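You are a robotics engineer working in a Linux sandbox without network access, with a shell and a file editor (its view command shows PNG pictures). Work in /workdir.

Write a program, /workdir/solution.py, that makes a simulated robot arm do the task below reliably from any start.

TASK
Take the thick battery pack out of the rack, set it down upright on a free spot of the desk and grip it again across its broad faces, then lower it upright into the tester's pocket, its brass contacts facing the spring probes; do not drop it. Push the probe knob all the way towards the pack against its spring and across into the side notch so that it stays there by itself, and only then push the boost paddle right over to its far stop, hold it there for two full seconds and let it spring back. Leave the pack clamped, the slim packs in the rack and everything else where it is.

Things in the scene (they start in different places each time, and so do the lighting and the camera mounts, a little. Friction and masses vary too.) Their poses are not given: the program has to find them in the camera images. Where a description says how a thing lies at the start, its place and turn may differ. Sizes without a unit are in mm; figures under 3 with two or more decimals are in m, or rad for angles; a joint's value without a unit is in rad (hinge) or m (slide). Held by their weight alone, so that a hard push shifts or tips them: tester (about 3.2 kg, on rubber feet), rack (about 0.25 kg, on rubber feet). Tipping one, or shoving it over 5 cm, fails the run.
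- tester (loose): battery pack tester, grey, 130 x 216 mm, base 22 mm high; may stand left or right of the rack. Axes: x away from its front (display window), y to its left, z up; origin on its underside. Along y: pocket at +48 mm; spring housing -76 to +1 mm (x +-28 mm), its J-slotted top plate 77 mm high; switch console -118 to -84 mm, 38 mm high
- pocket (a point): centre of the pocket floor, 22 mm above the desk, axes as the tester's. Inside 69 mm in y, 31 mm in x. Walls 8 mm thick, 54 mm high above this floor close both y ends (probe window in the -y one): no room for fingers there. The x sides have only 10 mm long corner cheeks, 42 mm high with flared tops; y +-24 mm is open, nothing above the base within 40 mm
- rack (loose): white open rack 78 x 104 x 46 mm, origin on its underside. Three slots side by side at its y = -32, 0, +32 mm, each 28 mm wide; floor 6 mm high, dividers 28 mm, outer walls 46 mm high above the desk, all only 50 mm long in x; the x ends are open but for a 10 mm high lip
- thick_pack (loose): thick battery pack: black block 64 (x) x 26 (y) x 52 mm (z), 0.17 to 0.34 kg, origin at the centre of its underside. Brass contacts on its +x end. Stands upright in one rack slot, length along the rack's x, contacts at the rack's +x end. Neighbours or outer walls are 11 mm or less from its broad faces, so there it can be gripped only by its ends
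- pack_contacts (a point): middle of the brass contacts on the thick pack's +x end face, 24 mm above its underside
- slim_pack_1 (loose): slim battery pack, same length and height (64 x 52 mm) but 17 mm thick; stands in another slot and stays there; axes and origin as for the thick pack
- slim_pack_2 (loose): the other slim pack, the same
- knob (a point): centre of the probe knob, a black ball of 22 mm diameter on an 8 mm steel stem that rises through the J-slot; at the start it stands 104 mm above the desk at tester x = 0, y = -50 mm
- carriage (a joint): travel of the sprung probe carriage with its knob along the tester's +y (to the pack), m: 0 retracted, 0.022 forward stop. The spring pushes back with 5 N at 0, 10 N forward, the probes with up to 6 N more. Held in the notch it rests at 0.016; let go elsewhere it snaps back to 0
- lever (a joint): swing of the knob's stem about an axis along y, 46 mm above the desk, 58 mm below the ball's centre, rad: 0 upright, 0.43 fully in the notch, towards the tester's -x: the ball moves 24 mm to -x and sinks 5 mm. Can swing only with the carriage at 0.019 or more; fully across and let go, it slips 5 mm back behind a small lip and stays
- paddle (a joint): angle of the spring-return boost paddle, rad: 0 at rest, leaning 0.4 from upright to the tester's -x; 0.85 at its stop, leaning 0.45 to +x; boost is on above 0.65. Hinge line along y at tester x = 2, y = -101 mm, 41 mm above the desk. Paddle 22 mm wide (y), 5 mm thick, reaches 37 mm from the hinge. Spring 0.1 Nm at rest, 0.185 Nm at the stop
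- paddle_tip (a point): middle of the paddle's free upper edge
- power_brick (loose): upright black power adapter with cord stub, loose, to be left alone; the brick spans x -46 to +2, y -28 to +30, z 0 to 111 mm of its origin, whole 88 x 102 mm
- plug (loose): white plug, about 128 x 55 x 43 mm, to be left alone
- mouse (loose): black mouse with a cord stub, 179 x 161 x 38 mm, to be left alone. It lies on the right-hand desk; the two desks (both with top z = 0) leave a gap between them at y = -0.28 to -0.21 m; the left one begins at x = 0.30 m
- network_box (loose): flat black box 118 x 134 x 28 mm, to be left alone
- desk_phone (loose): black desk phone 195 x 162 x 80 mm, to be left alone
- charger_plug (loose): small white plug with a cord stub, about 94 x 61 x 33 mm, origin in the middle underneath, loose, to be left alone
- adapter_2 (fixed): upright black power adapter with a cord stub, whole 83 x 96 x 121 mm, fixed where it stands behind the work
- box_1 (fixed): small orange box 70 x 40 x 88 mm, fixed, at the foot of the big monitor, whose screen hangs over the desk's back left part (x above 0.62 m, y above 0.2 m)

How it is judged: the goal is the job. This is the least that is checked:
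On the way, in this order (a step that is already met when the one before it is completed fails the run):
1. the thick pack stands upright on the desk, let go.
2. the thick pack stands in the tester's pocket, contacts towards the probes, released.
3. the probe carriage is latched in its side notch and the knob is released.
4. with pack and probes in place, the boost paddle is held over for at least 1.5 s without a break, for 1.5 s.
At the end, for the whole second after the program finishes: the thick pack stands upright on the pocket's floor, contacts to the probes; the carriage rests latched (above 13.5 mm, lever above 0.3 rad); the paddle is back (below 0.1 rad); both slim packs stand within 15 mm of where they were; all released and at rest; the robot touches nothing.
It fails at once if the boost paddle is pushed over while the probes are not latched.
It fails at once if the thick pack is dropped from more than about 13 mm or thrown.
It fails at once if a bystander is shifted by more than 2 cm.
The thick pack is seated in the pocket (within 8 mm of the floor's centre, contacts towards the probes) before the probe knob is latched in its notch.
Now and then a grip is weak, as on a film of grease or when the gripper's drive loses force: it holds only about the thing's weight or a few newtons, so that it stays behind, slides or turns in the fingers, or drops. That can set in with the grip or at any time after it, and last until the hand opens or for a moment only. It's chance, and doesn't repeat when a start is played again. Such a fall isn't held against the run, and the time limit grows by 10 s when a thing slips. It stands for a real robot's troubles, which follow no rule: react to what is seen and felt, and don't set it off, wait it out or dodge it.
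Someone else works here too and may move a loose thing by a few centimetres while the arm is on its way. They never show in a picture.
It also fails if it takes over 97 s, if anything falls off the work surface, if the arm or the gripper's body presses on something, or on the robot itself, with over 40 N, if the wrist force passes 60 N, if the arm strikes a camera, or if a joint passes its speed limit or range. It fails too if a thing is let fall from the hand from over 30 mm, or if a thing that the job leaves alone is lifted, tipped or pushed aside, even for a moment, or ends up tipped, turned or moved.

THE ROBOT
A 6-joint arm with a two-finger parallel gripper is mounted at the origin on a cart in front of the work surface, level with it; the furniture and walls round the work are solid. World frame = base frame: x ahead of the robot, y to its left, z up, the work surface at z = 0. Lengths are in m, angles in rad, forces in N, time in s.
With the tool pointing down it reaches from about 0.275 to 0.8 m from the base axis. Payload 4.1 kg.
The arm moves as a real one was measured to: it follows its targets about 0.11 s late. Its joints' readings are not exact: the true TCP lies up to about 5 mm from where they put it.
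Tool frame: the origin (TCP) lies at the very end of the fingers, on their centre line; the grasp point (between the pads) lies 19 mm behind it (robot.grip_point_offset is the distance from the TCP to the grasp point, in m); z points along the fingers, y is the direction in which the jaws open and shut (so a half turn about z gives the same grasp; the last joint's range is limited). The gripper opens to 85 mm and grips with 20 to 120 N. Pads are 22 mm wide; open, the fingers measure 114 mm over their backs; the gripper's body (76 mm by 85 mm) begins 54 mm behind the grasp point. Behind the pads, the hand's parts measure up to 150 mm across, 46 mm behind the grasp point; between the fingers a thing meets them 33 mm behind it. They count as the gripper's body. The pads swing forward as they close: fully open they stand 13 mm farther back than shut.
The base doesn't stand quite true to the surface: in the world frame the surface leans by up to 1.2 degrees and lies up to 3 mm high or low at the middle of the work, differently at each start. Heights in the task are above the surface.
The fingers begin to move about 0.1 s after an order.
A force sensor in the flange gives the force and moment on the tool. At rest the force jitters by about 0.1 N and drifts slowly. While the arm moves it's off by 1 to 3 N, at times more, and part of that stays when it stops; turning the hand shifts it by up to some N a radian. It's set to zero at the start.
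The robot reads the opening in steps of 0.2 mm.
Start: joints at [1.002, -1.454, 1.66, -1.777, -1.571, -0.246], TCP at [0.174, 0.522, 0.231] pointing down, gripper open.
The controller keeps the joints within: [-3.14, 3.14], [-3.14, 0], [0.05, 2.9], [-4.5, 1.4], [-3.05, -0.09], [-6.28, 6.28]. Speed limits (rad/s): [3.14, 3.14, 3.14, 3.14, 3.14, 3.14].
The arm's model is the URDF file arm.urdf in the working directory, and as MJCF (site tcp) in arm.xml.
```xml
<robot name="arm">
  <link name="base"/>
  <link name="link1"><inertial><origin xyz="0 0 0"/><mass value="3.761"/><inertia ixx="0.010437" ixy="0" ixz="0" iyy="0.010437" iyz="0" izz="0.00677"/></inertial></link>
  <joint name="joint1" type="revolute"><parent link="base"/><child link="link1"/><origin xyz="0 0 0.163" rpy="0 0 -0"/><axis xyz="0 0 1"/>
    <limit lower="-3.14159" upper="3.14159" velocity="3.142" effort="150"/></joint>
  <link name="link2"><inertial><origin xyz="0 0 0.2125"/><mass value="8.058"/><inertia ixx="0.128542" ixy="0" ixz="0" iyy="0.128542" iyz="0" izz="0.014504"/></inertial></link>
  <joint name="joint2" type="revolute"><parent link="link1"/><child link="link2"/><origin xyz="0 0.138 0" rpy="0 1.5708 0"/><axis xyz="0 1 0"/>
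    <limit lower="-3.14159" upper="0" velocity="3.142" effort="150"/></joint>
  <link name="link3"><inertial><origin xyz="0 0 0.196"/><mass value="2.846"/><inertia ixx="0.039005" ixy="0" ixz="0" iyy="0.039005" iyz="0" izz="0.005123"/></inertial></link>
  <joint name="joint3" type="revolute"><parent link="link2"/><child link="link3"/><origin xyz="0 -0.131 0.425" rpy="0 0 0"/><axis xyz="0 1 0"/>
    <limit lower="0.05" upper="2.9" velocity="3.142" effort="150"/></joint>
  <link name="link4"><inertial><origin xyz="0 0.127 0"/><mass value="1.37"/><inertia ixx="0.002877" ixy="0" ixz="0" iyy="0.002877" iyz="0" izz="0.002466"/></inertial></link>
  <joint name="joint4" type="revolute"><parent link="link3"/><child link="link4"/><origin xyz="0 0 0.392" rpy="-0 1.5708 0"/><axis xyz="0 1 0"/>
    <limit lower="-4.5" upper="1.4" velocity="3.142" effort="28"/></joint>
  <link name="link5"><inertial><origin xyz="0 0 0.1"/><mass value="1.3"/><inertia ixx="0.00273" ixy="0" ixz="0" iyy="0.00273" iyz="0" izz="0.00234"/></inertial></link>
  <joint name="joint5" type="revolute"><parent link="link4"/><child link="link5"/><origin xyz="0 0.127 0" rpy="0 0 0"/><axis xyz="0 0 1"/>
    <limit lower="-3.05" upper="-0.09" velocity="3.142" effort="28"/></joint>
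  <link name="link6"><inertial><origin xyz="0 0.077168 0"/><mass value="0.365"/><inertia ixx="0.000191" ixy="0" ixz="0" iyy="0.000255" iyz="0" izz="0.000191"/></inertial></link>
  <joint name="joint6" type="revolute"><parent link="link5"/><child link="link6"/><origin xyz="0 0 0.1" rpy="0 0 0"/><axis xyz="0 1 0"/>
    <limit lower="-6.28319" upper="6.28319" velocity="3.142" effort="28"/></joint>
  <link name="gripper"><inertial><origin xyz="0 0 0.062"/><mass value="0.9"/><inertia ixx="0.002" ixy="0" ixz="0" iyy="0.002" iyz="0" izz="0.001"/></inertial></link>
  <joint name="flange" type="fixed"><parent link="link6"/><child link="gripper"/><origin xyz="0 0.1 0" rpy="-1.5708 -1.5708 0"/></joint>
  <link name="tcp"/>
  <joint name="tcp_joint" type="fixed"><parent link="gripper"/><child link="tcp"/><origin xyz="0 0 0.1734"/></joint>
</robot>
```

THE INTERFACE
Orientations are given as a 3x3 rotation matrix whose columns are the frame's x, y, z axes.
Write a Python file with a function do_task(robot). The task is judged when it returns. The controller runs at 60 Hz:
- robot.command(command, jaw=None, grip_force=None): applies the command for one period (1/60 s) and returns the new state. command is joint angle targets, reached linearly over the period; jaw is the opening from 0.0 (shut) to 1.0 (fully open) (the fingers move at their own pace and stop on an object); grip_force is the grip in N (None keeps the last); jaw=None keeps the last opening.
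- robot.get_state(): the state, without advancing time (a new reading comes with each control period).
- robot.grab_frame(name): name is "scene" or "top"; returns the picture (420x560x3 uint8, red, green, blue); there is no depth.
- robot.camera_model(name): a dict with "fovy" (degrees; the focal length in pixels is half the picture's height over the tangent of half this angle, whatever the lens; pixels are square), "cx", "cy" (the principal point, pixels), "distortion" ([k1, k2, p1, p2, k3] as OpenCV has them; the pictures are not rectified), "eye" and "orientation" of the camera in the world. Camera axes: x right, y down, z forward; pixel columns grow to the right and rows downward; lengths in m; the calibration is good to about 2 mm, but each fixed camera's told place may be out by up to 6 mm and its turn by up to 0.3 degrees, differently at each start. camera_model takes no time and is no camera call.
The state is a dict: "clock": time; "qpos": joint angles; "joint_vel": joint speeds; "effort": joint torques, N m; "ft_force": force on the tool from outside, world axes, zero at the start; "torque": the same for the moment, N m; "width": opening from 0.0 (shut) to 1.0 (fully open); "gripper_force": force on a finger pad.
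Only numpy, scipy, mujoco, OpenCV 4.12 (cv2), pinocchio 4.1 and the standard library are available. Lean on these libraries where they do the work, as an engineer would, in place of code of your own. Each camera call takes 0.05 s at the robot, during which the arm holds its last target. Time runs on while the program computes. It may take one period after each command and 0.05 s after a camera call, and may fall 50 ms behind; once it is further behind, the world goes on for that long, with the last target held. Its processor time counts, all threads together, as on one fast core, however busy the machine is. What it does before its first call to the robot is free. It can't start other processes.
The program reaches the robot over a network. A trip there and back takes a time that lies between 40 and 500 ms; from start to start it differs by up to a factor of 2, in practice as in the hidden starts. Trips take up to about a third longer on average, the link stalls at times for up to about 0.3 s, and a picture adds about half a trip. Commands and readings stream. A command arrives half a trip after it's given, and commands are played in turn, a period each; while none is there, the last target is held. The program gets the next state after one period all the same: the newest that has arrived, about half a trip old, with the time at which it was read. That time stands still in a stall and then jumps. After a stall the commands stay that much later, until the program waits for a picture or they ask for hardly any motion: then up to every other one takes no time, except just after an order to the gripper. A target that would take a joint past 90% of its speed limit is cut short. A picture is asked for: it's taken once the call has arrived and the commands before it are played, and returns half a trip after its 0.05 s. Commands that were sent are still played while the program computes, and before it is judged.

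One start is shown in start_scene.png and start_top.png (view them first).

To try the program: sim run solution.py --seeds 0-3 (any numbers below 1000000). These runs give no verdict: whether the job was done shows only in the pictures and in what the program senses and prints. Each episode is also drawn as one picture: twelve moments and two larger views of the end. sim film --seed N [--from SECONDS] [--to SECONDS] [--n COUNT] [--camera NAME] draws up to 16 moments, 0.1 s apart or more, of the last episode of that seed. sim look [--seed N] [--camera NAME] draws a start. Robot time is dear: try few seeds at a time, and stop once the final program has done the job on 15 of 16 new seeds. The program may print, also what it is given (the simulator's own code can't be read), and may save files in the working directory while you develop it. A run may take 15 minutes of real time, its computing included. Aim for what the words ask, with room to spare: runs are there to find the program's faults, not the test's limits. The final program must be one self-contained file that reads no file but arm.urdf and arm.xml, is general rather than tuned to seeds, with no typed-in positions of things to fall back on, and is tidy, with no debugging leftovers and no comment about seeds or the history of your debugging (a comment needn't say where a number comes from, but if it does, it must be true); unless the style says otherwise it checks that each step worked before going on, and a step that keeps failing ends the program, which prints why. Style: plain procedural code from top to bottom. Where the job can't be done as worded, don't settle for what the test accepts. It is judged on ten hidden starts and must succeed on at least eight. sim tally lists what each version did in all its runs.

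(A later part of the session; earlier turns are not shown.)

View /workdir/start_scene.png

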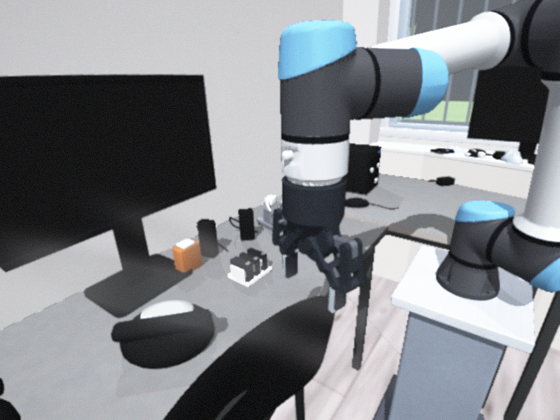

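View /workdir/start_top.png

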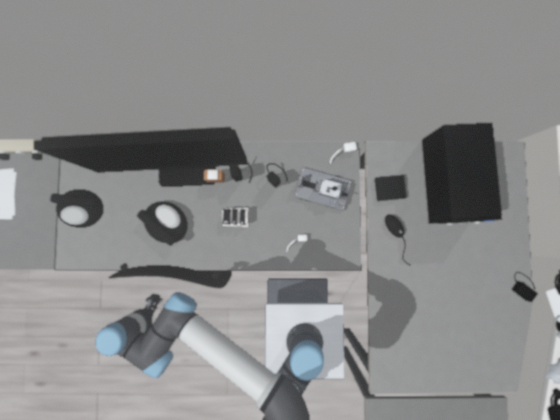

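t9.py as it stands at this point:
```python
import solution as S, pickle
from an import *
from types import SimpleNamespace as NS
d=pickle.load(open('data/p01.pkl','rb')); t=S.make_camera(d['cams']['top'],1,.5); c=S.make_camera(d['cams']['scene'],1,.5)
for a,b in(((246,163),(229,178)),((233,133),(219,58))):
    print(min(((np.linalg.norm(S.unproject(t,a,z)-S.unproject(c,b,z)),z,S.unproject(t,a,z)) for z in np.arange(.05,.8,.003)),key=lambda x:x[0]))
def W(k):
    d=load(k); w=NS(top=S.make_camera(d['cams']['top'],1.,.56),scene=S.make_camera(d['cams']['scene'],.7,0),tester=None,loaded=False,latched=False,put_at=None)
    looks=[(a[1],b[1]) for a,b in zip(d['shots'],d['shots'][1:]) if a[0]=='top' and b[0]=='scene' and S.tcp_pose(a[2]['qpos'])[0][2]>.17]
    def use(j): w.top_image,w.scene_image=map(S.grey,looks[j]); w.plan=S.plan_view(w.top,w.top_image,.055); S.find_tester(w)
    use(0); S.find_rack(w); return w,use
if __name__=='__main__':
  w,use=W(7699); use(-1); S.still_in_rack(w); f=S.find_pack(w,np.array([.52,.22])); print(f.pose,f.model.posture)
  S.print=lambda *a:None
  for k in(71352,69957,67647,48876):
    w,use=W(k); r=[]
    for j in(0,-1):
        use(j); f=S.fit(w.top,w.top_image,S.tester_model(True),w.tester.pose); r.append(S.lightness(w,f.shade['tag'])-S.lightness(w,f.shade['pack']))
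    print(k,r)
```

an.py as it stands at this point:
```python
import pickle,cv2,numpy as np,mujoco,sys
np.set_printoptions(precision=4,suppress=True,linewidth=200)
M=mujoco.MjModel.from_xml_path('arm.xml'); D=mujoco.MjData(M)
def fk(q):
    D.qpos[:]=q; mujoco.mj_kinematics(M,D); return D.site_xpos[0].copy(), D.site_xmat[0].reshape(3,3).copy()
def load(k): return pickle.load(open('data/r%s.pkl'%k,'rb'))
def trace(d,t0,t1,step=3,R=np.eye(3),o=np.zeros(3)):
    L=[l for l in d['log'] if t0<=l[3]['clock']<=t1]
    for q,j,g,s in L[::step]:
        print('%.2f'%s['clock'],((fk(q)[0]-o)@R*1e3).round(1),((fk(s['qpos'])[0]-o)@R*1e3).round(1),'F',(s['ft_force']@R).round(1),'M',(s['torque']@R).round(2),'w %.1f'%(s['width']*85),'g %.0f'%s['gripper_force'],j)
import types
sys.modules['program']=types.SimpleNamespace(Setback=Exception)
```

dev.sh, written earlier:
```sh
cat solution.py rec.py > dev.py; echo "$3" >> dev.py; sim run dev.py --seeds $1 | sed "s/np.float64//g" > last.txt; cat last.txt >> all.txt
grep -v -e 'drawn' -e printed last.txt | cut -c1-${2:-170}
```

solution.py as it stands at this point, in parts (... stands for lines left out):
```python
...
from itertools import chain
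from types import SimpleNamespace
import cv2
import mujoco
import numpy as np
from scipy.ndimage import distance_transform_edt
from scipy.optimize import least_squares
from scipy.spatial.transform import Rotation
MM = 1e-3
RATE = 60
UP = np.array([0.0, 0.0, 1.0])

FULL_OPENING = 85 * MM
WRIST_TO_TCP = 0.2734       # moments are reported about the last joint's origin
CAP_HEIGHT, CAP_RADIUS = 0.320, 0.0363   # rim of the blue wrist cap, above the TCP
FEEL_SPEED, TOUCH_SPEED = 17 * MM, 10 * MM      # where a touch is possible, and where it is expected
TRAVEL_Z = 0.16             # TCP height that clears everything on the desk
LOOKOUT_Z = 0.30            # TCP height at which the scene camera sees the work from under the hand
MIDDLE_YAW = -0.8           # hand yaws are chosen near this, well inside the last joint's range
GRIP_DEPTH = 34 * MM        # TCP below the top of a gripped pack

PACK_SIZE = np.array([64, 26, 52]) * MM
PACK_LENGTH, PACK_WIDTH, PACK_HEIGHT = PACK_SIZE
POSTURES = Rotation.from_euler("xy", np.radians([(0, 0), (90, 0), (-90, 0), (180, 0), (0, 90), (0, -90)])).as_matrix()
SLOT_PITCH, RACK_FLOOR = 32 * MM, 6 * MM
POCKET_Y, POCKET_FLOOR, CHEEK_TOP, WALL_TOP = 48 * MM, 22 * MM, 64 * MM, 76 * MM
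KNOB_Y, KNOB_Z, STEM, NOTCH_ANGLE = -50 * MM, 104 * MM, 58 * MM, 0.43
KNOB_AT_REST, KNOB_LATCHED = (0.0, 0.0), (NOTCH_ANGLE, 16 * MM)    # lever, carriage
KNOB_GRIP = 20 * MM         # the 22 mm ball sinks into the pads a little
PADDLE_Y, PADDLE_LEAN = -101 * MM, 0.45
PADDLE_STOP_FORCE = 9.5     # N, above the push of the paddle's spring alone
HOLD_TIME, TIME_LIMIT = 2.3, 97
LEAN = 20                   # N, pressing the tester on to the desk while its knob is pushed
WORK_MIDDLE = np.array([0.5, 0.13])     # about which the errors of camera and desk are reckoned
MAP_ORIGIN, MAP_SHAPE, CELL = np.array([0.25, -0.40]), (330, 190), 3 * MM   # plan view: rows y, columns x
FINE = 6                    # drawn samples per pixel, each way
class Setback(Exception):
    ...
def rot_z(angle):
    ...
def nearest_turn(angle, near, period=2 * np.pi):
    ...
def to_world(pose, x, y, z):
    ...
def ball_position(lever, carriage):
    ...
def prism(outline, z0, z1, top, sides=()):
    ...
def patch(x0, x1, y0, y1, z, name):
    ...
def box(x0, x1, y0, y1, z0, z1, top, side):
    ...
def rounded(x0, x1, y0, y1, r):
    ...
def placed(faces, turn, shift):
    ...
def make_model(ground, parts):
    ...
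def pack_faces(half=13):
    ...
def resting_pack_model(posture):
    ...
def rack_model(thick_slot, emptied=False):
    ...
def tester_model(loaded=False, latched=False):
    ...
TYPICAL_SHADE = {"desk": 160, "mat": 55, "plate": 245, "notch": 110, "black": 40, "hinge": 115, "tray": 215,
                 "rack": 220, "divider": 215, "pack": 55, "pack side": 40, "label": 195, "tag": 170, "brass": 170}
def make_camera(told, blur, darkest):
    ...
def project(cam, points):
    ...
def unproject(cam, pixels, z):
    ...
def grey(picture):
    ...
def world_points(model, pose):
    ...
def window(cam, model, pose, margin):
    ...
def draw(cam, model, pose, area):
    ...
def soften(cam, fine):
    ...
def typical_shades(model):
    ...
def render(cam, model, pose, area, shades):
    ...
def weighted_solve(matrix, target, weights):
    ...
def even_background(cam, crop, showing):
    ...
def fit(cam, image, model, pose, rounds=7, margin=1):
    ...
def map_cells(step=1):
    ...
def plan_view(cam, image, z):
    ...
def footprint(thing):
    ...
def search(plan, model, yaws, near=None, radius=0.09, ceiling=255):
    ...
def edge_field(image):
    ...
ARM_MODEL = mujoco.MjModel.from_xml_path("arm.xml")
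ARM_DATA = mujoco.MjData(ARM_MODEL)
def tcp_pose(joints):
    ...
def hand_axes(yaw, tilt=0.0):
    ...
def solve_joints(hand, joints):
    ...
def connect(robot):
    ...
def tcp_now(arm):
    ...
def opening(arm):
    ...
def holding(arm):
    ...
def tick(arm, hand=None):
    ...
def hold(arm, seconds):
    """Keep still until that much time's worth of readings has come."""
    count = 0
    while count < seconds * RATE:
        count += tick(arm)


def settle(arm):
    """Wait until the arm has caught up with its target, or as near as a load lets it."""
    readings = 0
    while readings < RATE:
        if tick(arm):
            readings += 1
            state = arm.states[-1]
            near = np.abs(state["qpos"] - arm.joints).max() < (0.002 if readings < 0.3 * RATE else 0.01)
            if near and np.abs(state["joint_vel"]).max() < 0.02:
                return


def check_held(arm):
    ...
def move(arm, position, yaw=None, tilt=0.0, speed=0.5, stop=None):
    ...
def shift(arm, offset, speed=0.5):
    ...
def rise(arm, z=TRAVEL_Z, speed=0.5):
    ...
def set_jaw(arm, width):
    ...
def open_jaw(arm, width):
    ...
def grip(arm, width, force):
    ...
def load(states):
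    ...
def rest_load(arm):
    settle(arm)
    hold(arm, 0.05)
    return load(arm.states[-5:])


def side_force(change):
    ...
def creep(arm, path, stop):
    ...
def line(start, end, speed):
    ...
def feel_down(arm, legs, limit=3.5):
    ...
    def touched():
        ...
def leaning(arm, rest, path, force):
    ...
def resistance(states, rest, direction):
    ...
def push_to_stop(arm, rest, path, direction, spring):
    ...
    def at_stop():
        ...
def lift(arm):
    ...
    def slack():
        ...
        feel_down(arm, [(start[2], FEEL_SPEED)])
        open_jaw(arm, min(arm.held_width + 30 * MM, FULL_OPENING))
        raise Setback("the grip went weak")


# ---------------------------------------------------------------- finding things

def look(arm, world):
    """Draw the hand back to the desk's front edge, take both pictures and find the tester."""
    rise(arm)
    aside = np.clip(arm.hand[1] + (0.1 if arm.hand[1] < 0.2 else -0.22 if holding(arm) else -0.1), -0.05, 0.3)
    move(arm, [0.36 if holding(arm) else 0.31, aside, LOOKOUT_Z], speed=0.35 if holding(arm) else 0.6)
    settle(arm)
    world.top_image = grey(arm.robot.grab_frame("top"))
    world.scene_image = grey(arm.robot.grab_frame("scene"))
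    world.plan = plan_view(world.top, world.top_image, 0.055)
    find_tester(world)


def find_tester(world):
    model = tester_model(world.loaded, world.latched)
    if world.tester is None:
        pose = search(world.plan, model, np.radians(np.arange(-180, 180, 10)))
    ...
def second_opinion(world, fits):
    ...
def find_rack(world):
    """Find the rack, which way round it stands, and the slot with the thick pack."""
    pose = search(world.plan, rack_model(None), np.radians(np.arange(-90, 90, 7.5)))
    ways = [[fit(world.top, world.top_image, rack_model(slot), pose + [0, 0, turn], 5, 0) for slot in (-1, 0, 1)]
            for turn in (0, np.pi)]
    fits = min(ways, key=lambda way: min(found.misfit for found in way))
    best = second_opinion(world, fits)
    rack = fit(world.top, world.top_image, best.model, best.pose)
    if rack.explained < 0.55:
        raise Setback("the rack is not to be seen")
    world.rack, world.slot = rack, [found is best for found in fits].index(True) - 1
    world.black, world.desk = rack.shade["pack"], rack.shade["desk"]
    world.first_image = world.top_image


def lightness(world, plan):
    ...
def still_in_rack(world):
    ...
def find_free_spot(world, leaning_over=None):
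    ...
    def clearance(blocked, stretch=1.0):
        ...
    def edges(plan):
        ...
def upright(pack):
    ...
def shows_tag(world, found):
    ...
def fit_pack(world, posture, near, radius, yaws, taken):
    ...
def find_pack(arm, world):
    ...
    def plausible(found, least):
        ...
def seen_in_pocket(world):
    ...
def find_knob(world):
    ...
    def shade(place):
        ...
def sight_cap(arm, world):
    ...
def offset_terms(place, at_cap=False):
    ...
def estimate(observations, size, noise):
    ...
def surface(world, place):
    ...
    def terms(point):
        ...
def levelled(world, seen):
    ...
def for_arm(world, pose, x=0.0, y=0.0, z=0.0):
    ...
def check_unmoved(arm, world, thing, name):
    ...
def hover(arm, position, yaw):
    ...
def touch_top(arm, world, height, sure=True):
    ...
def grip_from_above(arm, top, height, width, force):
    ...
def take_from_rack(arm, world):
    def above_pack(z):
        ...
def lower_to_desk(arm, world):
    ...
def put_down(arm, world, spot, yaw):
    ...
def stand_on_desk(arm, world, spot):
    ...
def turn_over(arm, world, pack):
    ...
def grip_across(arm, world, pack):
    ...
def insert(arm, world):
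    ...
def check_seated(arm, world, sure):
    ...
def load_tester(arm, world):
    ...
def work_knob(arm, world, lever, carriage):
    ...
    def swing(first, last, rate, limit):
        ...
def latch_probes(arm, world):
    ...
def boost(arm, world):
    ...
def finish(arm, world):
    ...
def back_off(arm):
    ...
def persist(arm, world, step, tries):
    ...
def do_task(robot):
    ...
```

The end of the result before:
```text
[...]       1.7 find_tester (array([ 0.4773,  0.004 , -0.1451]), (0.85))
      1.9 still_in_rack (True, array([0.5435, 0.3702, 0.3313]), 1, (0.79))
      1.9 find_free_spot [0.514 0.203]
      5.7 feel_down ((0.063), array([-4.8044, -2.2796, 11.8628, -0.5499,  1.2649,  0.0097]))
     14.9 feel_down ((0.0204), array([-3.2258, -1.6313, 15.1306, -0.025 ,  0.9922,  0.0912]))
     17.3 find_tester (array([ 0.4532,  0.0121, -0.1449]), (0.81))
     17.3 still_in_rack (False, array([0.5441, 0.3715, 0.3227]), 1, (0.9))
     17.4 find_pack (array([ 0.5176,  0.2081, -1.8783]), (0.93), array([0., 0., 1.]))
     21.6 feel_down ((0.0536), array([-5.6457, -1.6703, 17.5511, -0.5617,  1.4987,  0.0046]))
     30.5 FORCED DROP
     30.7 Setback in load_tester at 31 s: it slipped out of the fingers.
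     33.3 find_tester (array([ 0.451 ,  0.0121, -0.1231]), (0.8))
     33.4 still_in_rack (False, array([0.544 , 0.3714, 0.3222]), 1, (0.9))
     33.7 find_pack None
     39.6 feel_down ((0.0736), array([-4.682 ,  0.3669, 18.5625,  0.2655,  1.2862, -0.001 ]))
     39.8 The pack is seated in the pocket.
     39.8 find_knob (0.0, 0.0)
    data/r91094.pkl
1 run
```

```bash
cd /workdir && cp solution.py v4.py && sim run solution.py --seeds 104-107 | tee -a final.txt
```

```text
seed 104: ran (77.78 s, 0.48 s of it while the program computed)
  peaks (forces smoothed over 0.04 s; joint_speed as a share of its limit): {'wrist_N': 28.54, 'joint_speed': 0.68}
  printed:
    Setback in load_tester at 10 s: the grip went weak.
    The pack is seated in the pocket.
    The knob is latched in its notch.
    The paddle was held at its stop for 2.3 s, with at least 18 N.
    Done after 76 s.
seed 105: ran (64.06 s, 0.32 s of it while the program computed)
  peaks (forces smoothed over 0.04 s; joint_speed as a share of its limit): {'wrist_N': 27.36, 'joint_speed': 0.68}; upsets: ['tester was moved 29 mm at 4.1 s']
  printed:
    The pack is seated in the pocket.
    The knob is latched in its notch.
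    The paddle was held at its stop for 2.3 s, with at least 16 N.
    Done after 63 s.
seed 106: ran (67.18 s, 0.37 s of it while the program computed)
  peaks (forces smoothed over 0.04 s; joint_speed as a share of its limit): {'wrist_N': 29.17, 'joint_speed': 0.68}
  printed:
    The pack is seated in the pocket.
    The knob is latched in its notch.
    The paddle was held at its stop for 2.3 s, with at least 18 N.
    Done after 66 s.
seed 107: ran (64.57 s, 0.44 s of it while the program computed)
  peaks (forces smoothed over 0.04 s; joint_speed as a share of its limit): {'wrist_N': 27.7, 'joint_speed': 0.68}
  printed:
    The pack is seated in the pocket.
    The knob is latched in its notch.
    The paddle was held at its stop for 2.3 s, with at least 17 N.
    Done after 63 s.
seed 104 drawn, picture: /workdir/pics/film_64_104.png
seed 105 drawn, picture: /workdir/pics/film_64_105.png
seed 106 drawn, picture: /workdir/pics/film_64_106.png
seed 107 drawn, picture: /workdir/pics/film_64_107.png
4 run
```

```bash
cd /workdir && grep -h -o "upsets.*" all.txt final.txt | sed 's/[0-9.]\+/N/g' | sort | uniq -c; cat > ends.py <<'EOF'
import sys,cv2,glob,numpy as np,os
rows=[]
for s in sys.argv[1:]:
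    f=max(glob.glob('pics/film_*_%s.png'%s),key=os.path.getmtime); im=cv2.imread(f)
    top=im[675:,:600][135:315,150:420]; sc=im[675:,600:][170:350,130:400]
    r=cv2.resize(np.hstack([top,sc]),None,fx=2.6,fy=2.6,interpolation=cv2.INTER_CUBIC); r=cv2.convertScaleAbs(r,alpha=1.35)
    cv2.putText(r,s,(5,25),0,.9,(0,255,255),2); rows.append(r)
cv2.imwrite('t.png',np.vstack(rows))
EOF
python ends.py 104 105 106 107
```

View /workdir/t.png

```text
     12 upsets: ['tester was moved N mm at N s']
```

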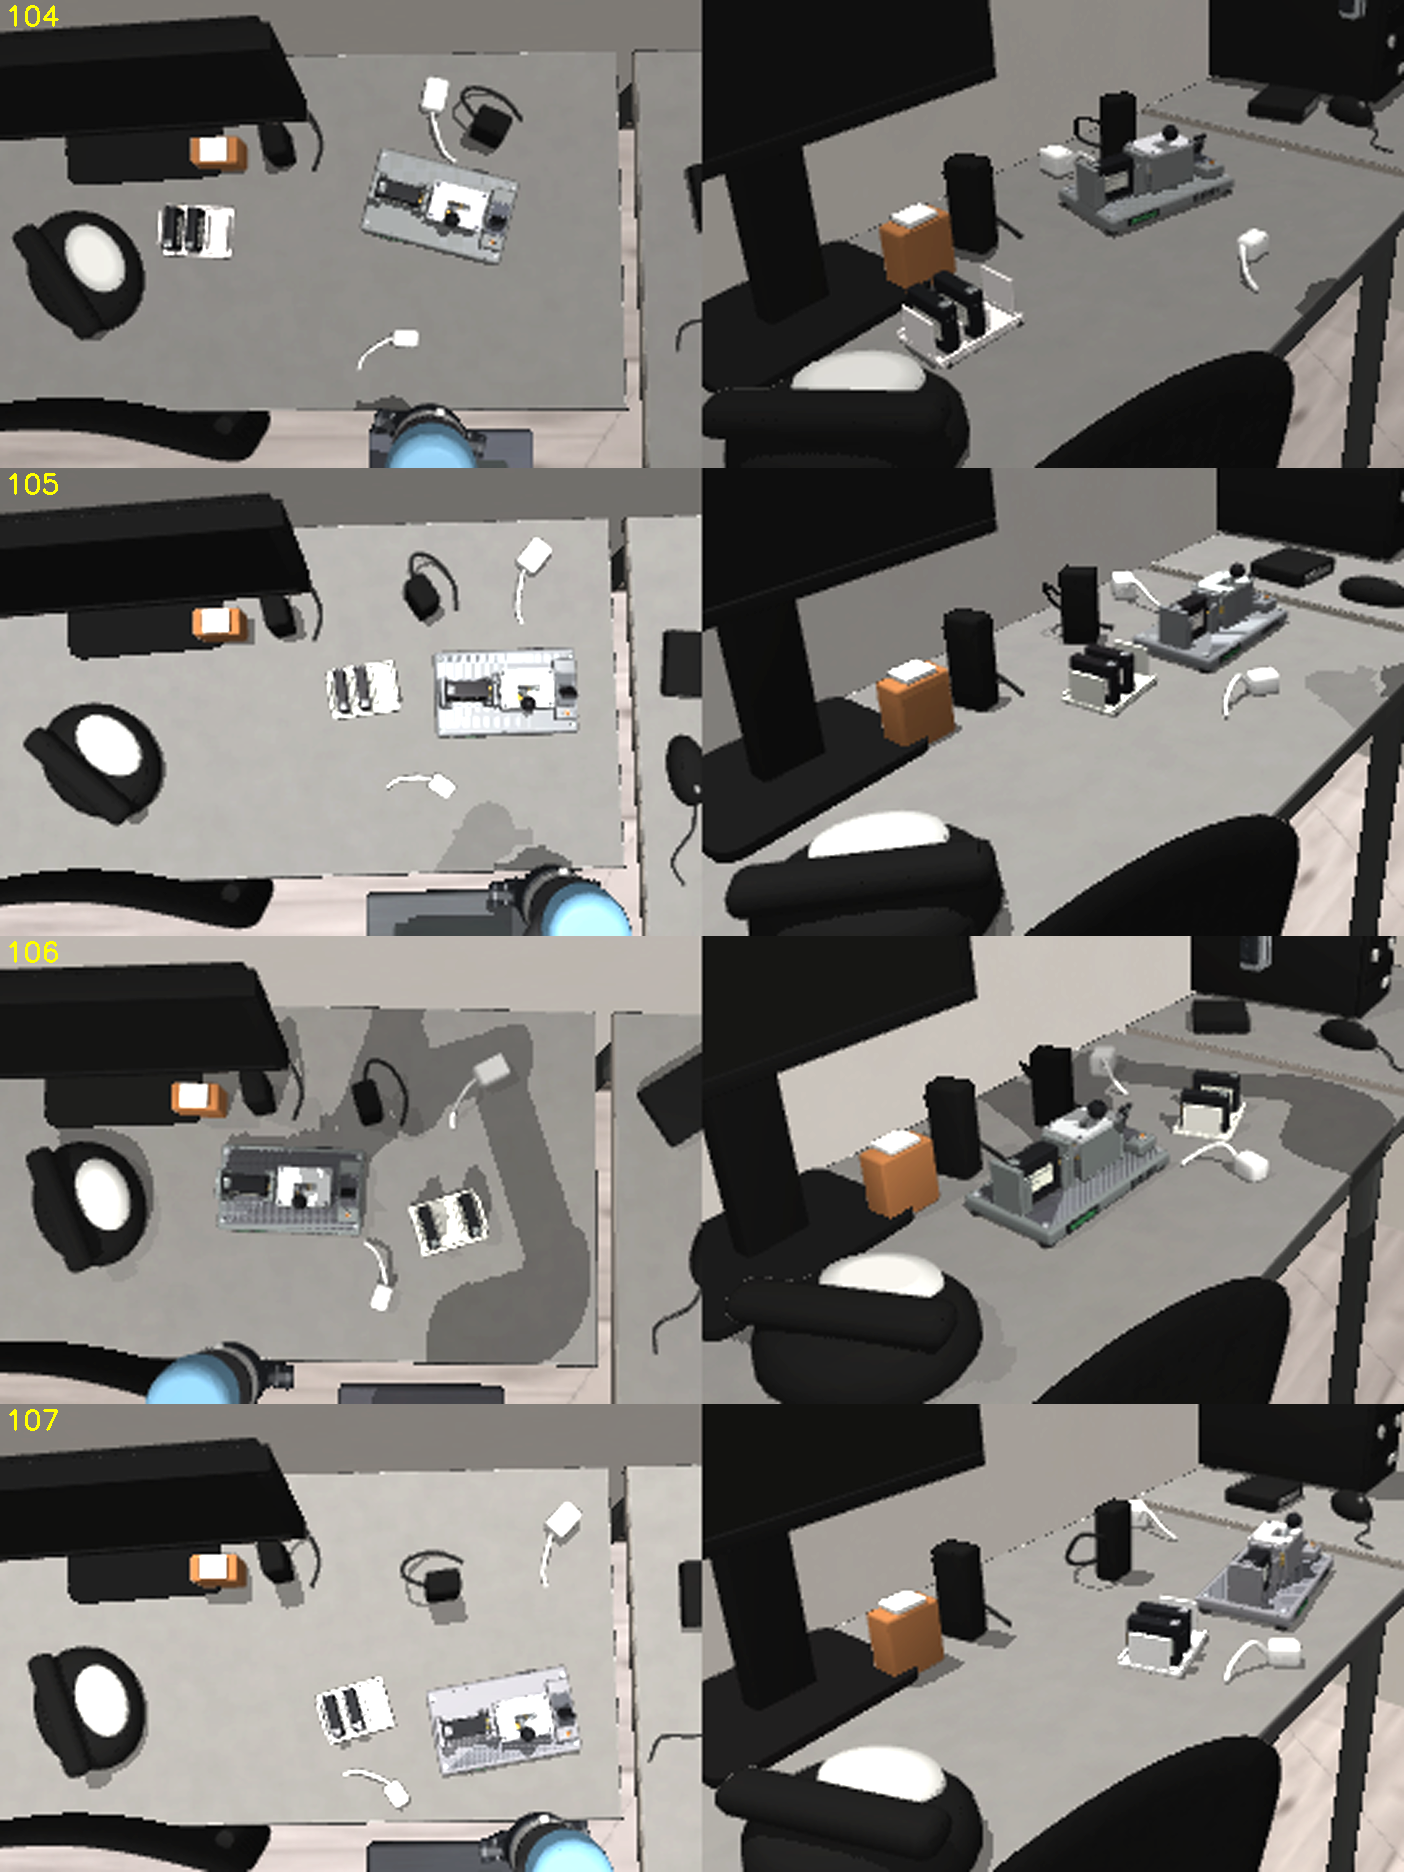

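```bash
cd /workdir && sim run solution.py --seeds 108-111 | tee -a final.txt | grep -v drawn; python ends.py 108 109 110 111
```

View /workdir/t.png

```text
seed 108: ran (66.12 s, 0.93 s of it while the program computed)
  peaks (forces smoothed over 0.04 s; joint_speed as a share of its limit): {'wrist_N': 28.75, 'joint_speed': 0.68}; upsets: ['tester was moved 27 mm at 13.9 s']
  printed:
    Setback in load_tester at 1 s: the pack is not to be seen on the desk, in the rack or in the pocket.
    The pack is seated in the pocket.
    The knob is latched in its notch.
    The paddle was held at its stop for 2.3 s, with at least 18 N.
    Done after 65 s.
seed 109: ran (67.93 s, 0.39 s of it while the program computed)
  peaks (forces smoothed over 0.04 s; joint_speed as a share of its limit): {'wrist_N': 29.23, 'joint_speed': 0.68}
  printed:
    The pack is seated in the pocket.
    The knob is latched in its notch.
    The paddle was held at its stop for 2.3 s, with at least 19 N.
    Done after 67 s.
seed 110: ran (69.38 s, 0.45 s of it while the program computed)
  peaks (forces smoothed over 0.04 s; joint_speed as a share of its limit): {'wrist_N': 29.56, 'joint_speed': 0.68}
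  printed:
    The pack is seated in the pocket.
    The knob is latched in its notch.
    The paddle was held at its stop for 2.3 s, with at least 20 N.
    Done after 68 s.
seed 111: ran (63.39 s, 0.47 s of it while the program computed)
  peaks (forces smoothed over 0.04 s; joint_speed as a share of its limit): {'wrist_N': 27.85, 'joint_speed': 0.68}
  printed:
    The pack is seated in the pocket.
    The knob is latched in its notch.
    The paddle was held at its stop for 2.3 s, with at least 17 N.
    Done after 62 s.
4 run
```

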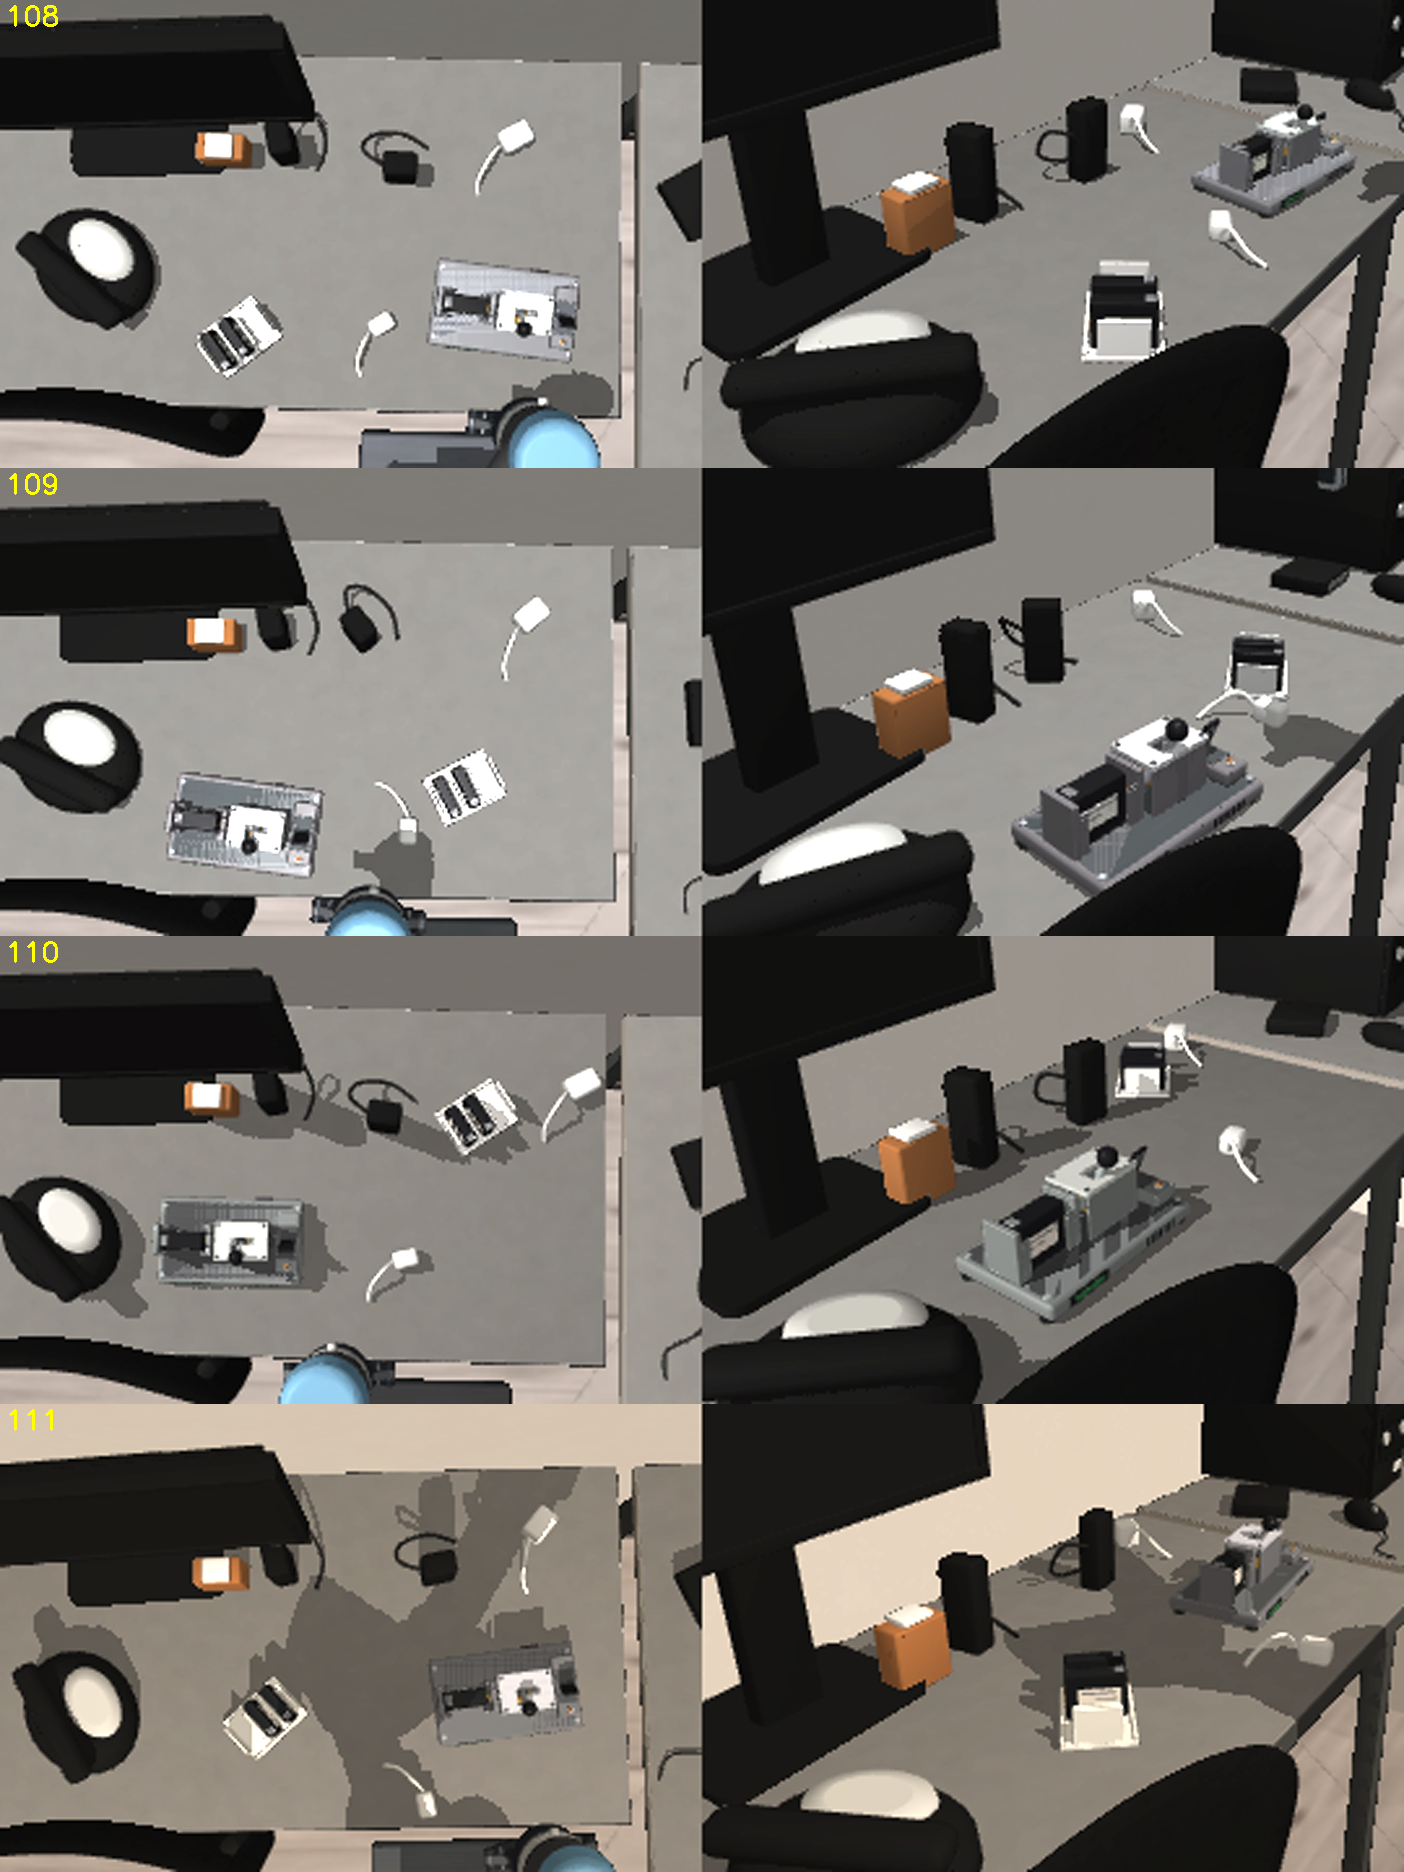

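```bash
cd /workdir && sh dev.sh 108 170 "STOP_AT=19" | grep -v -e "feel_down None" -e creep; cat offline.py | head -40
```

```text
seed 108: ran (20.38 s, 1.13 s of it while the program computed)
  peaks (forces smoothed over 0.04 s; joint_speed as a share of its limit): {'wrist_N': 22.5, 'joint_speed': 0.58}
      1.7 find_tester (array([ 0.4609, -0.0289, -0.1106]), (0.94))
      2.0 still_in_rack (False, array([0.4171, 0.3036, 0.7762]), -1, (0.63))
      2.6 find_pack None
      2.6 Setback in load_tester at 1 s: the pack is not to be seen on the desk, in the rack or in the pocket.
      3.9 find_tester (array([ 0.461 , -0.0289, -0.111 ]), (0.94))
      4.0 still_in_rack (True, array([0.3942, 0.3351, 0.6598]), -1, (0.86))
      4.0 find_free_spot [0.505 0.209]
      7.7 feel_down ((0.0622), array([-6.9482, -3.9389, 19.735 , -1.0755,  1.8148,  0.0016]))
     12.2 Setback in load_tester at 12 s: the grip went weak.
     14.8 find_tester (array([ 0.4609, -0.029 , -0.1105]), (0.94))
     14.8 still_in_rack (True, array([0.3933, 0.3341, 0.6527]), -1, (0.82))
     14.8 find_free_spot [0.5055 0.21  ]
     18.3 feel_down ((0.0622), array([-6.1263, -3.8258, 18.4151, -1.0138,  1.6628, -0.0027]))
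    data/r82922.pkl
1 run
import solution as S, pickle, numpy as np, time, cv2
from types import SimpleNamespace as NS
from an import load
np.set_printoptions(precision=3,suppress=True,linewidth=200)
d=load(67647)
w=NS(top=S.make_camera(d['cams']['top'],1.,.56))
for n,im,s,i in d['shots'][1:15]:
    if n=='top': print(S.tcp_pose(s['qpos'])[0],0)
for i in range(24):
    d=pickle.load(open('data/s%02d.pkl'%i,'rb')); t=time.time()
    w=NS(top=S.make_camera(d['cams']['top'],1.,.56),scene=S.make_camera(d['cams']['scene'],.7,0),tester=None,top_image=S.grey(d['top']),scene_image=S.grey(d['scene']))
    w.plan=S.plan_view(w.top,w.top_image,.055); print('--',i); S.find_tester(w); S.find_rack(w); S.find_free_spot(w); print(round(time.time()-t,2))
```

```bash
cd /workdir && cat > t15.py <<'EOF'
from t9 import *
w,use=W(82922); r0=w.rack; print(r0.pose,r0.explained,w.slot)
ims=[]
for j in (0,1,2):
    use(j); yaws=r0.pose[2]+np.radians(np.arange(-30,31,7.5))
    area=S.window(w.top,r0.model,r0.pose,22)
    row=[cv2.resize(np.uint8(w.top_image[area]),None,fx=6,fy=6,interpolation=cv2.INTER_NEAREST)]
    for e in (0,1):
        m=S.rack_model(w.slot,e); p=S.search(w.plan,m,yaws,r0.pose); f=S.fit(w.top,w.top_image,m,p); g=S.fit(w.top,w.top_image,m,r0.pose)
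        print(j,e,p,f.pose,round(f.explained,2),round(f.misfit,2),'| from old',g.pose,round(g.explained,2),round(g.misfit,2))
        im=row[0].copy(); d=S.draw(w.top,m,f.pose,area); im[cv2.morphologyEx(d,cv2.MORPH_GRADIENT,np.ones((2,2)))>0]=0; row.append(im)
    ims.append(np.hstack(row))
cv2.imwrite('t.png',np.vstack(ims))
EOF
python t15.py; python -c "
from an import *
trace(load(82922),9.9,12.3,4)"
```

View /workdir/t.png

```text
(np.float64(0.009658249346102753), np.float64(0.19400000000000012), array([[0.6902, 0.223 , 0.194 ]]))
(np.float64(0.0177004753975347), np.float64(0.5210000000000005), array([[0.7162, 0.2245, 0.521 ]]))
[0.3933 0.334  0.6702] 0.5627943309490238 -1
0 0 [0.394  0.332  0.6702] [0.393  0.3334 0.6701] 0.55 1.19 | from old [0.3933 0.3339 0.6699] 0.56 1.18
0 1 [0.418  0.305  0.8011] [0.4171 0.3036 0.7762] 0.63 1.21 | from old [0.3935 0.3303 0.7155] 0.42 1.57
1 0 [0.394  0.332  0.6702] [0.3942 0.3351 0.6619] 0.85 0.77 | from old [0.3942 0.3351 0.6601] 0.85 0.77
1 1 [0.418  0.305  0.8011] [0.417  0.3037 0.7665] 0.63 1.21 | from old [0.3942 0.3307 0.6868] 0.52 1.44
2 0 [0.394  0.332  0.6702] [0.3934 0.3342 0.6572] 0.82 0.82 | from old [0.3933 0.3341 0.6516] 0.82 0.84
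2 1 [0.418  0.305  0.8011] [0.4156 0.3017 0.7726] 0.62 1.23 | from old [0.3936 0.3303 0.5996] 0.57 1.43
9.91 [414.5 311.1  28.7] [414.7 311.2  45.2] F [-2.  -0.6  1.4] M [-0.01  0.03 -0.  ] w 85.0 g 0 1.0
9.97 [414.5 311.1  28.2] [414.8 311.3  39.9] F [-1.4 -0.6 -0. ] M [-0.    0.02 -0.01] w 85.0 g 0 1.0
10.04 [414.5 311.1  28.2] [414.5 311.1  33.1] F [-1.8 -0.3 -0.7] M [-0.02  0.03 -0.  ] w 85.0 g 0 1.0
10.11 [414.5 311.1  28.2] [414.4 311.1  29.7] F [-1.4 -0.4 -1. ] M [-0.02  0.03 -0.  ] w 85.0 g 0 1.0
10.18 [414.5 311.1  28.2] [414.4 311.1  28.6] F [-1.4 -0.7 -0.2] M [-0.01  0.02 -0.01] w 85.0 g 0 1.0
10.24 [414.5 311.1  28.2] [414.5 311.1  28.3] F [-1.6 -0.7  0.1] M [-0.02  0.03 -0.  ] w 85.0 g 0 0.0
10.31 [414.5 311.1  28.2] [414.5 311.1  28.2] F [-1.5 -0.9 -0.1] M [-0.02  0.03 -0.01] w 85.0 g 0 0.0
10.38 [414.5 311.1  28.2] [414.5 311.1  28.2] F [-1.5 -0.6  0. ] M [-0.02  0.03 -0.01] w 85.0 g 0 0.0
10.44 [414.5 311.1  28.2] [414.5 311.1  28.2] F [-1.5 -1.2  0.2] M [-0.02  0.03 -0.01] w 77.2 g 0 0.0
10.51 [414.5 311.1  28.2] [414.5 311.1  28.2] F [-1.4 -0.9 -0. ] M [-0.01  0.03 -0.01] w 68.2 g 0 0.0
10.57 [414.5 311.1  28.2] [414.8 311.3  28.6] F [-3.7 -2.3  6.9] M [-0.23  0.5   0.01] w 63.2 g 44 0.0
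10.64 [414.5 311.1  28.2] [414.8 311.3  28.6] F [-3.2 -1.6  6.5] M [-0.12  0.26 -0.  ] w 63.2 g 43 0.0
10.71 [414.5 311.1  28.3] [414.8 311.3  28.6] F [-3.1 -1.6  6.5] M [-0.12  0.25 -0.  ] w 63.2 g 43 0.0
10.78 [414.5 311.1  30. ] [414.8 311.3  28.5] F [-1.4 -0.3  3.2] M [ 0.13 -0.2  -0.01] w 63.0 g 46 0.0
10.84 [414.5 311.1  34.5] [414.7 311.2  28.5] F [ 0.   0.5 -0.8] M [ 0.32 -0.49  0.  ] w 63.4 g 20 0.0
10.91 [414.5 311.1  34.5] [414.6 311.2  29.4] F [ 0.   0.5 -2. ] M [ 0.39 -0.49 -0.  ] w 63.6 g 17 0.0
10.97 [414.5 311.1  34.5] [414.6 311.2  32. ] F [-0.4 -0.4 -1.2] M [ 0.2  -0.23  0.01] w 63.6 g 15 0.0
11.04 [414.5 311.1  34.5] [414.6 311.2  33.7] F [-1.4 -0.4 -1.7] M [ 0.1  -0.11  0.  ] w 63.4 g 14 0.0
11.11 [414.5 311.1  34.5] [414.6 311.2  34.3] F [-0.8  0.2 -1.6] M [ 0.17 -0.19 -0.  ] w 63.4 g 14 0.0
11.18 [414.5 311.1  34.5] [414.6 311.2  34.5] F [-0.6 -0.1 -1.8] M [ 0.21 -0.23  0.  ] w 63.4 g 14 0.0
11.24 [414.5 311.1  34.5] [414.6 311.2  34.5] F [-0.3  0.7 -1.5] M [ 0.25 -0.3   0.  ] w 63.4 g 14 0.0
11.31 [414.5 311.1  34.5] [414.5 311.2  34.5] F [-0.4  0.6 -1.5] M [ 0.24 -0.28  0.01] w 63.4 g 15 0.0
11.38 [414.5 311.1  33.7] [414.6 311.2  34.5] F [-0.7  0.1 -1.7] M [ 0.24 -0.28  0.01] w 63.4 g 16 0.0
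11.44 [414.5 311.1  32.6] [414.6 311.2  34.5] F [-1.   0.2 -0.5] M [ 0.19 -0.21  0.  ] w 63.4 g 16 0.0
11.51 [414.5 311.1  31.5] [414.6 311.2  34.1] F [-2.2 -1.   1.8] M [-0.07  0.1   0.01] w 63.4 g 17 0.0
11.57 [414.5 311.1  30.4] [414.6 311.2  33.3] F [-1.6 -0.8  1.3] M [-0.05  0.06  0.  ] w 63.4 g 17 0.0
11.64 [414.5 311.1  29.3] [414.6 311.2  32.3] F [-1.7 -1.   1.8] M [-0.04  0.05  0.  ] w 63.4 g 18 0.0
11.71 [414.5 311.1  28.2] [414.6 311.2  31.2] F [-1.8 -0.9  1.8] M [-0.02  0.04  0.  ] w 63.4 g 19 0.0
11.78 [414.5 311.1  28.2] [414.6 311.2  30.1] F [-1.3 -0.8  1.8] M [-0.02  0.04  0.  ] w 63.4 g 19 0.0
11.84 [414.5 311.1  28.2] [414.7 311.2  29.1] F [-1.3 -0.8  1.8] M [ 0.04 -0.03  0.  ] w 63.4 g 20 0.0
11.91 [414.5 311.1  28.2] [414.6 311.2  28.6] F [-1.5 -0.9  2.1] M [ 0.03 -0.04  0.  ] w 63.4 g 18 0.0
11.97 [414.5 311.1  28.2] [414.6 311.2  28.4] F [-1.9 -0.7  1.9] M [ 0.04 -0.03  0.  ] w 63.6 g 17 1.0
12.04 [414.5 311.1  28.2] [414.6 311.2  28.4] F [-1.8 -0.3  1.7] M [ 0.02 -0.02  0.01] w 63.6 g 16 1.0
12.11 [414.5 311.1  28.2] [414.6 311.2  28.3] F [-2.1 -0.7  0.2] M [-0.01  0.03 -0.  ] w 67.0 g 0 1.0
12.18 [414.5 311.1  28.2] [414.5 311.1  28.2] F [-1.6 -0.8 -0. ] M [-0.01  0.02 -0.  ] w 76.0 g 0 1.0
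12.24 [414.5 311.1  28.2] [414.5 311.1  28.2] F [-1.7 -0.5  0.2] M [-0.01  0.03  0.  ] w 84.2 g 0 1.0
```

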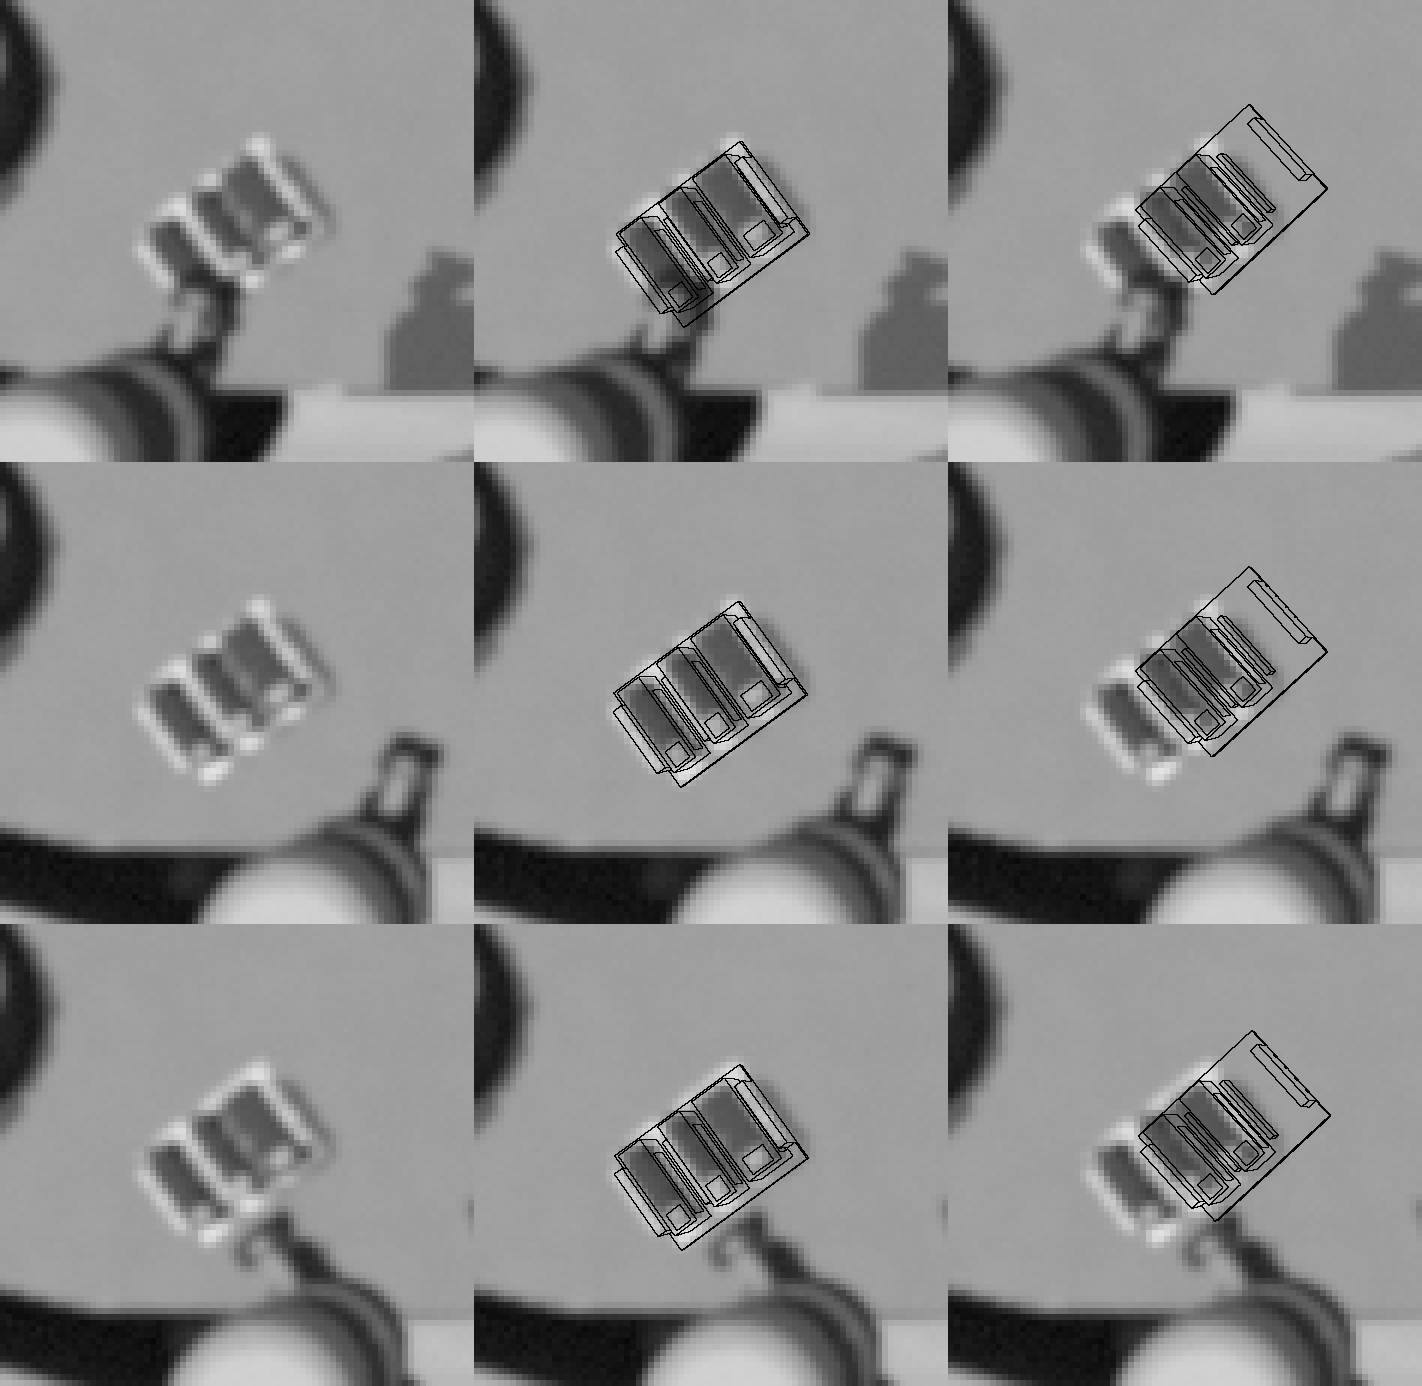

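```bash
cd /workdir && python - <<'EOF'
s=open('solution.py').read()
i=s.index("def look("); j=s.index("    settle(arm)\n    world.top_image")
s=s[:i]+'''def look(arm, world):
    """Draw the hand out of the way, take both pictures and find the tester. A held pack stays over the desk."""
    rise(arm)
    if holding(arm):
        y = np.clip(arm.hand[1] + (0.1 if arm.hand[1] < 0.2 else -0.22), -0.05, 0.3)
        move(arm, [0.36, y, LOOKOUT_Z], speed=0.35)
    else:
        set_jaw(arm, 0)
        y = np.clip(arm.hand[1] + (0.1 if arm.hand[1] < 0.2 else -0.1), -0.05, 0.3)
        move(arm, [max(0.25, np.sqrt(CLOSEST_REACH ** 2 - y ** 2)), y, LOOKOUT_Z], speed=0.6)
'''+s[j:]
def rep(a,b):
    global s
    assert s.count(a)==1,(s.count(a),a)
    s=s.replace(a,b)
rep("MIDDLE_YAW = -0.8 ","CLOSEST_REACH = 0.305       # how near the base's axis the hand is drawn back\nMIDDLE_YAW = -0.8 ")
rep("rack.explained < 0.55","rack.explained < 0.65")
open('solution.py','w').write(s)
EOF
sed -n 22,30p solution.py; sh dev.sh 108 170 "STOP_AT=3" | grep -v -e "feel_down None" -e creep; python t15.py | sed -n 3,5p
```

```text
WRIST_TO_TCP = 0.2734       # moments are reported about the last joint's origin
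CAP_HEIGHT, CAP_RADIUS = 0.320, 0.0363   # rim of the blue wrist cap, above the TCP
FEEL_SPEED, TOUCH_SPEED = 17 * MM, 10 * MM      # where a touch is possible, and where it is expected
TRAVEL_Z = 0.16             # TCP height that clears everything on the desk
LOOKOUT_Z = 0.30            # TCP height at which the scene camera sees the work from under the hand
CLOSEST_REACH = 0.305       # how near the base's axis the hand is drawn back
MIDDLE_YAW = -0.8           # hand yaws are chosen near this, well inside the last joint's range
GRIP_DEPTH = 34 * MM        # TCP below the top of a gripped pack

seed 108: ran (4.38 s, 0.32 s of it while the program computed)
  peaks (forces smoothed over 0.04 s; joint_speed as a share of its limit): {'wrist_N': 2.25, 'joint_speed': 0.65}
      1.6 find_tester (array([ 0.461 , -0.0289, -0.1116]), (0.94))
      1.9 still_in_rack (True, array([0.3943, 0.3351, 0.6598]), -1, (0.86))
      1.9 find_free_spot [0.505 0.209]
    data/r82922.pkl
1 run
[0.3942 0.3351 0.6613] 0.8584812185202171 -1
0 0 [0.394  0.332  0.6613] [0.3943 0.3351 0.6598] 0.86 0.77 | from old [0.3945 0.3352 0.6503] 0.86 0.77
0 1 [0.418  0.305  0.7922] [0.417  0.3035 0.7683] 0.63 1.2 | from old [0.3942 0.331  0.6649] 0.55 1.42
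Traceback (most recent call last):
  File "/workdir/t15.py", line 5, in <module>
    use(j); yaws=r0.pose[2]+np.radians(np.arange(-30,31,7.5))
    ~~~^^^
  File "/workdir/t9.py", line 10, in use
    def use(j): w.top_image,w.scene_image=map(S.grey,looks[j]); w.plan=S.plan_view(w.top,w.top_image,.055); S.find_tester(w)
                                                     ~~~~~^^^
IndexError: list index out of range
```

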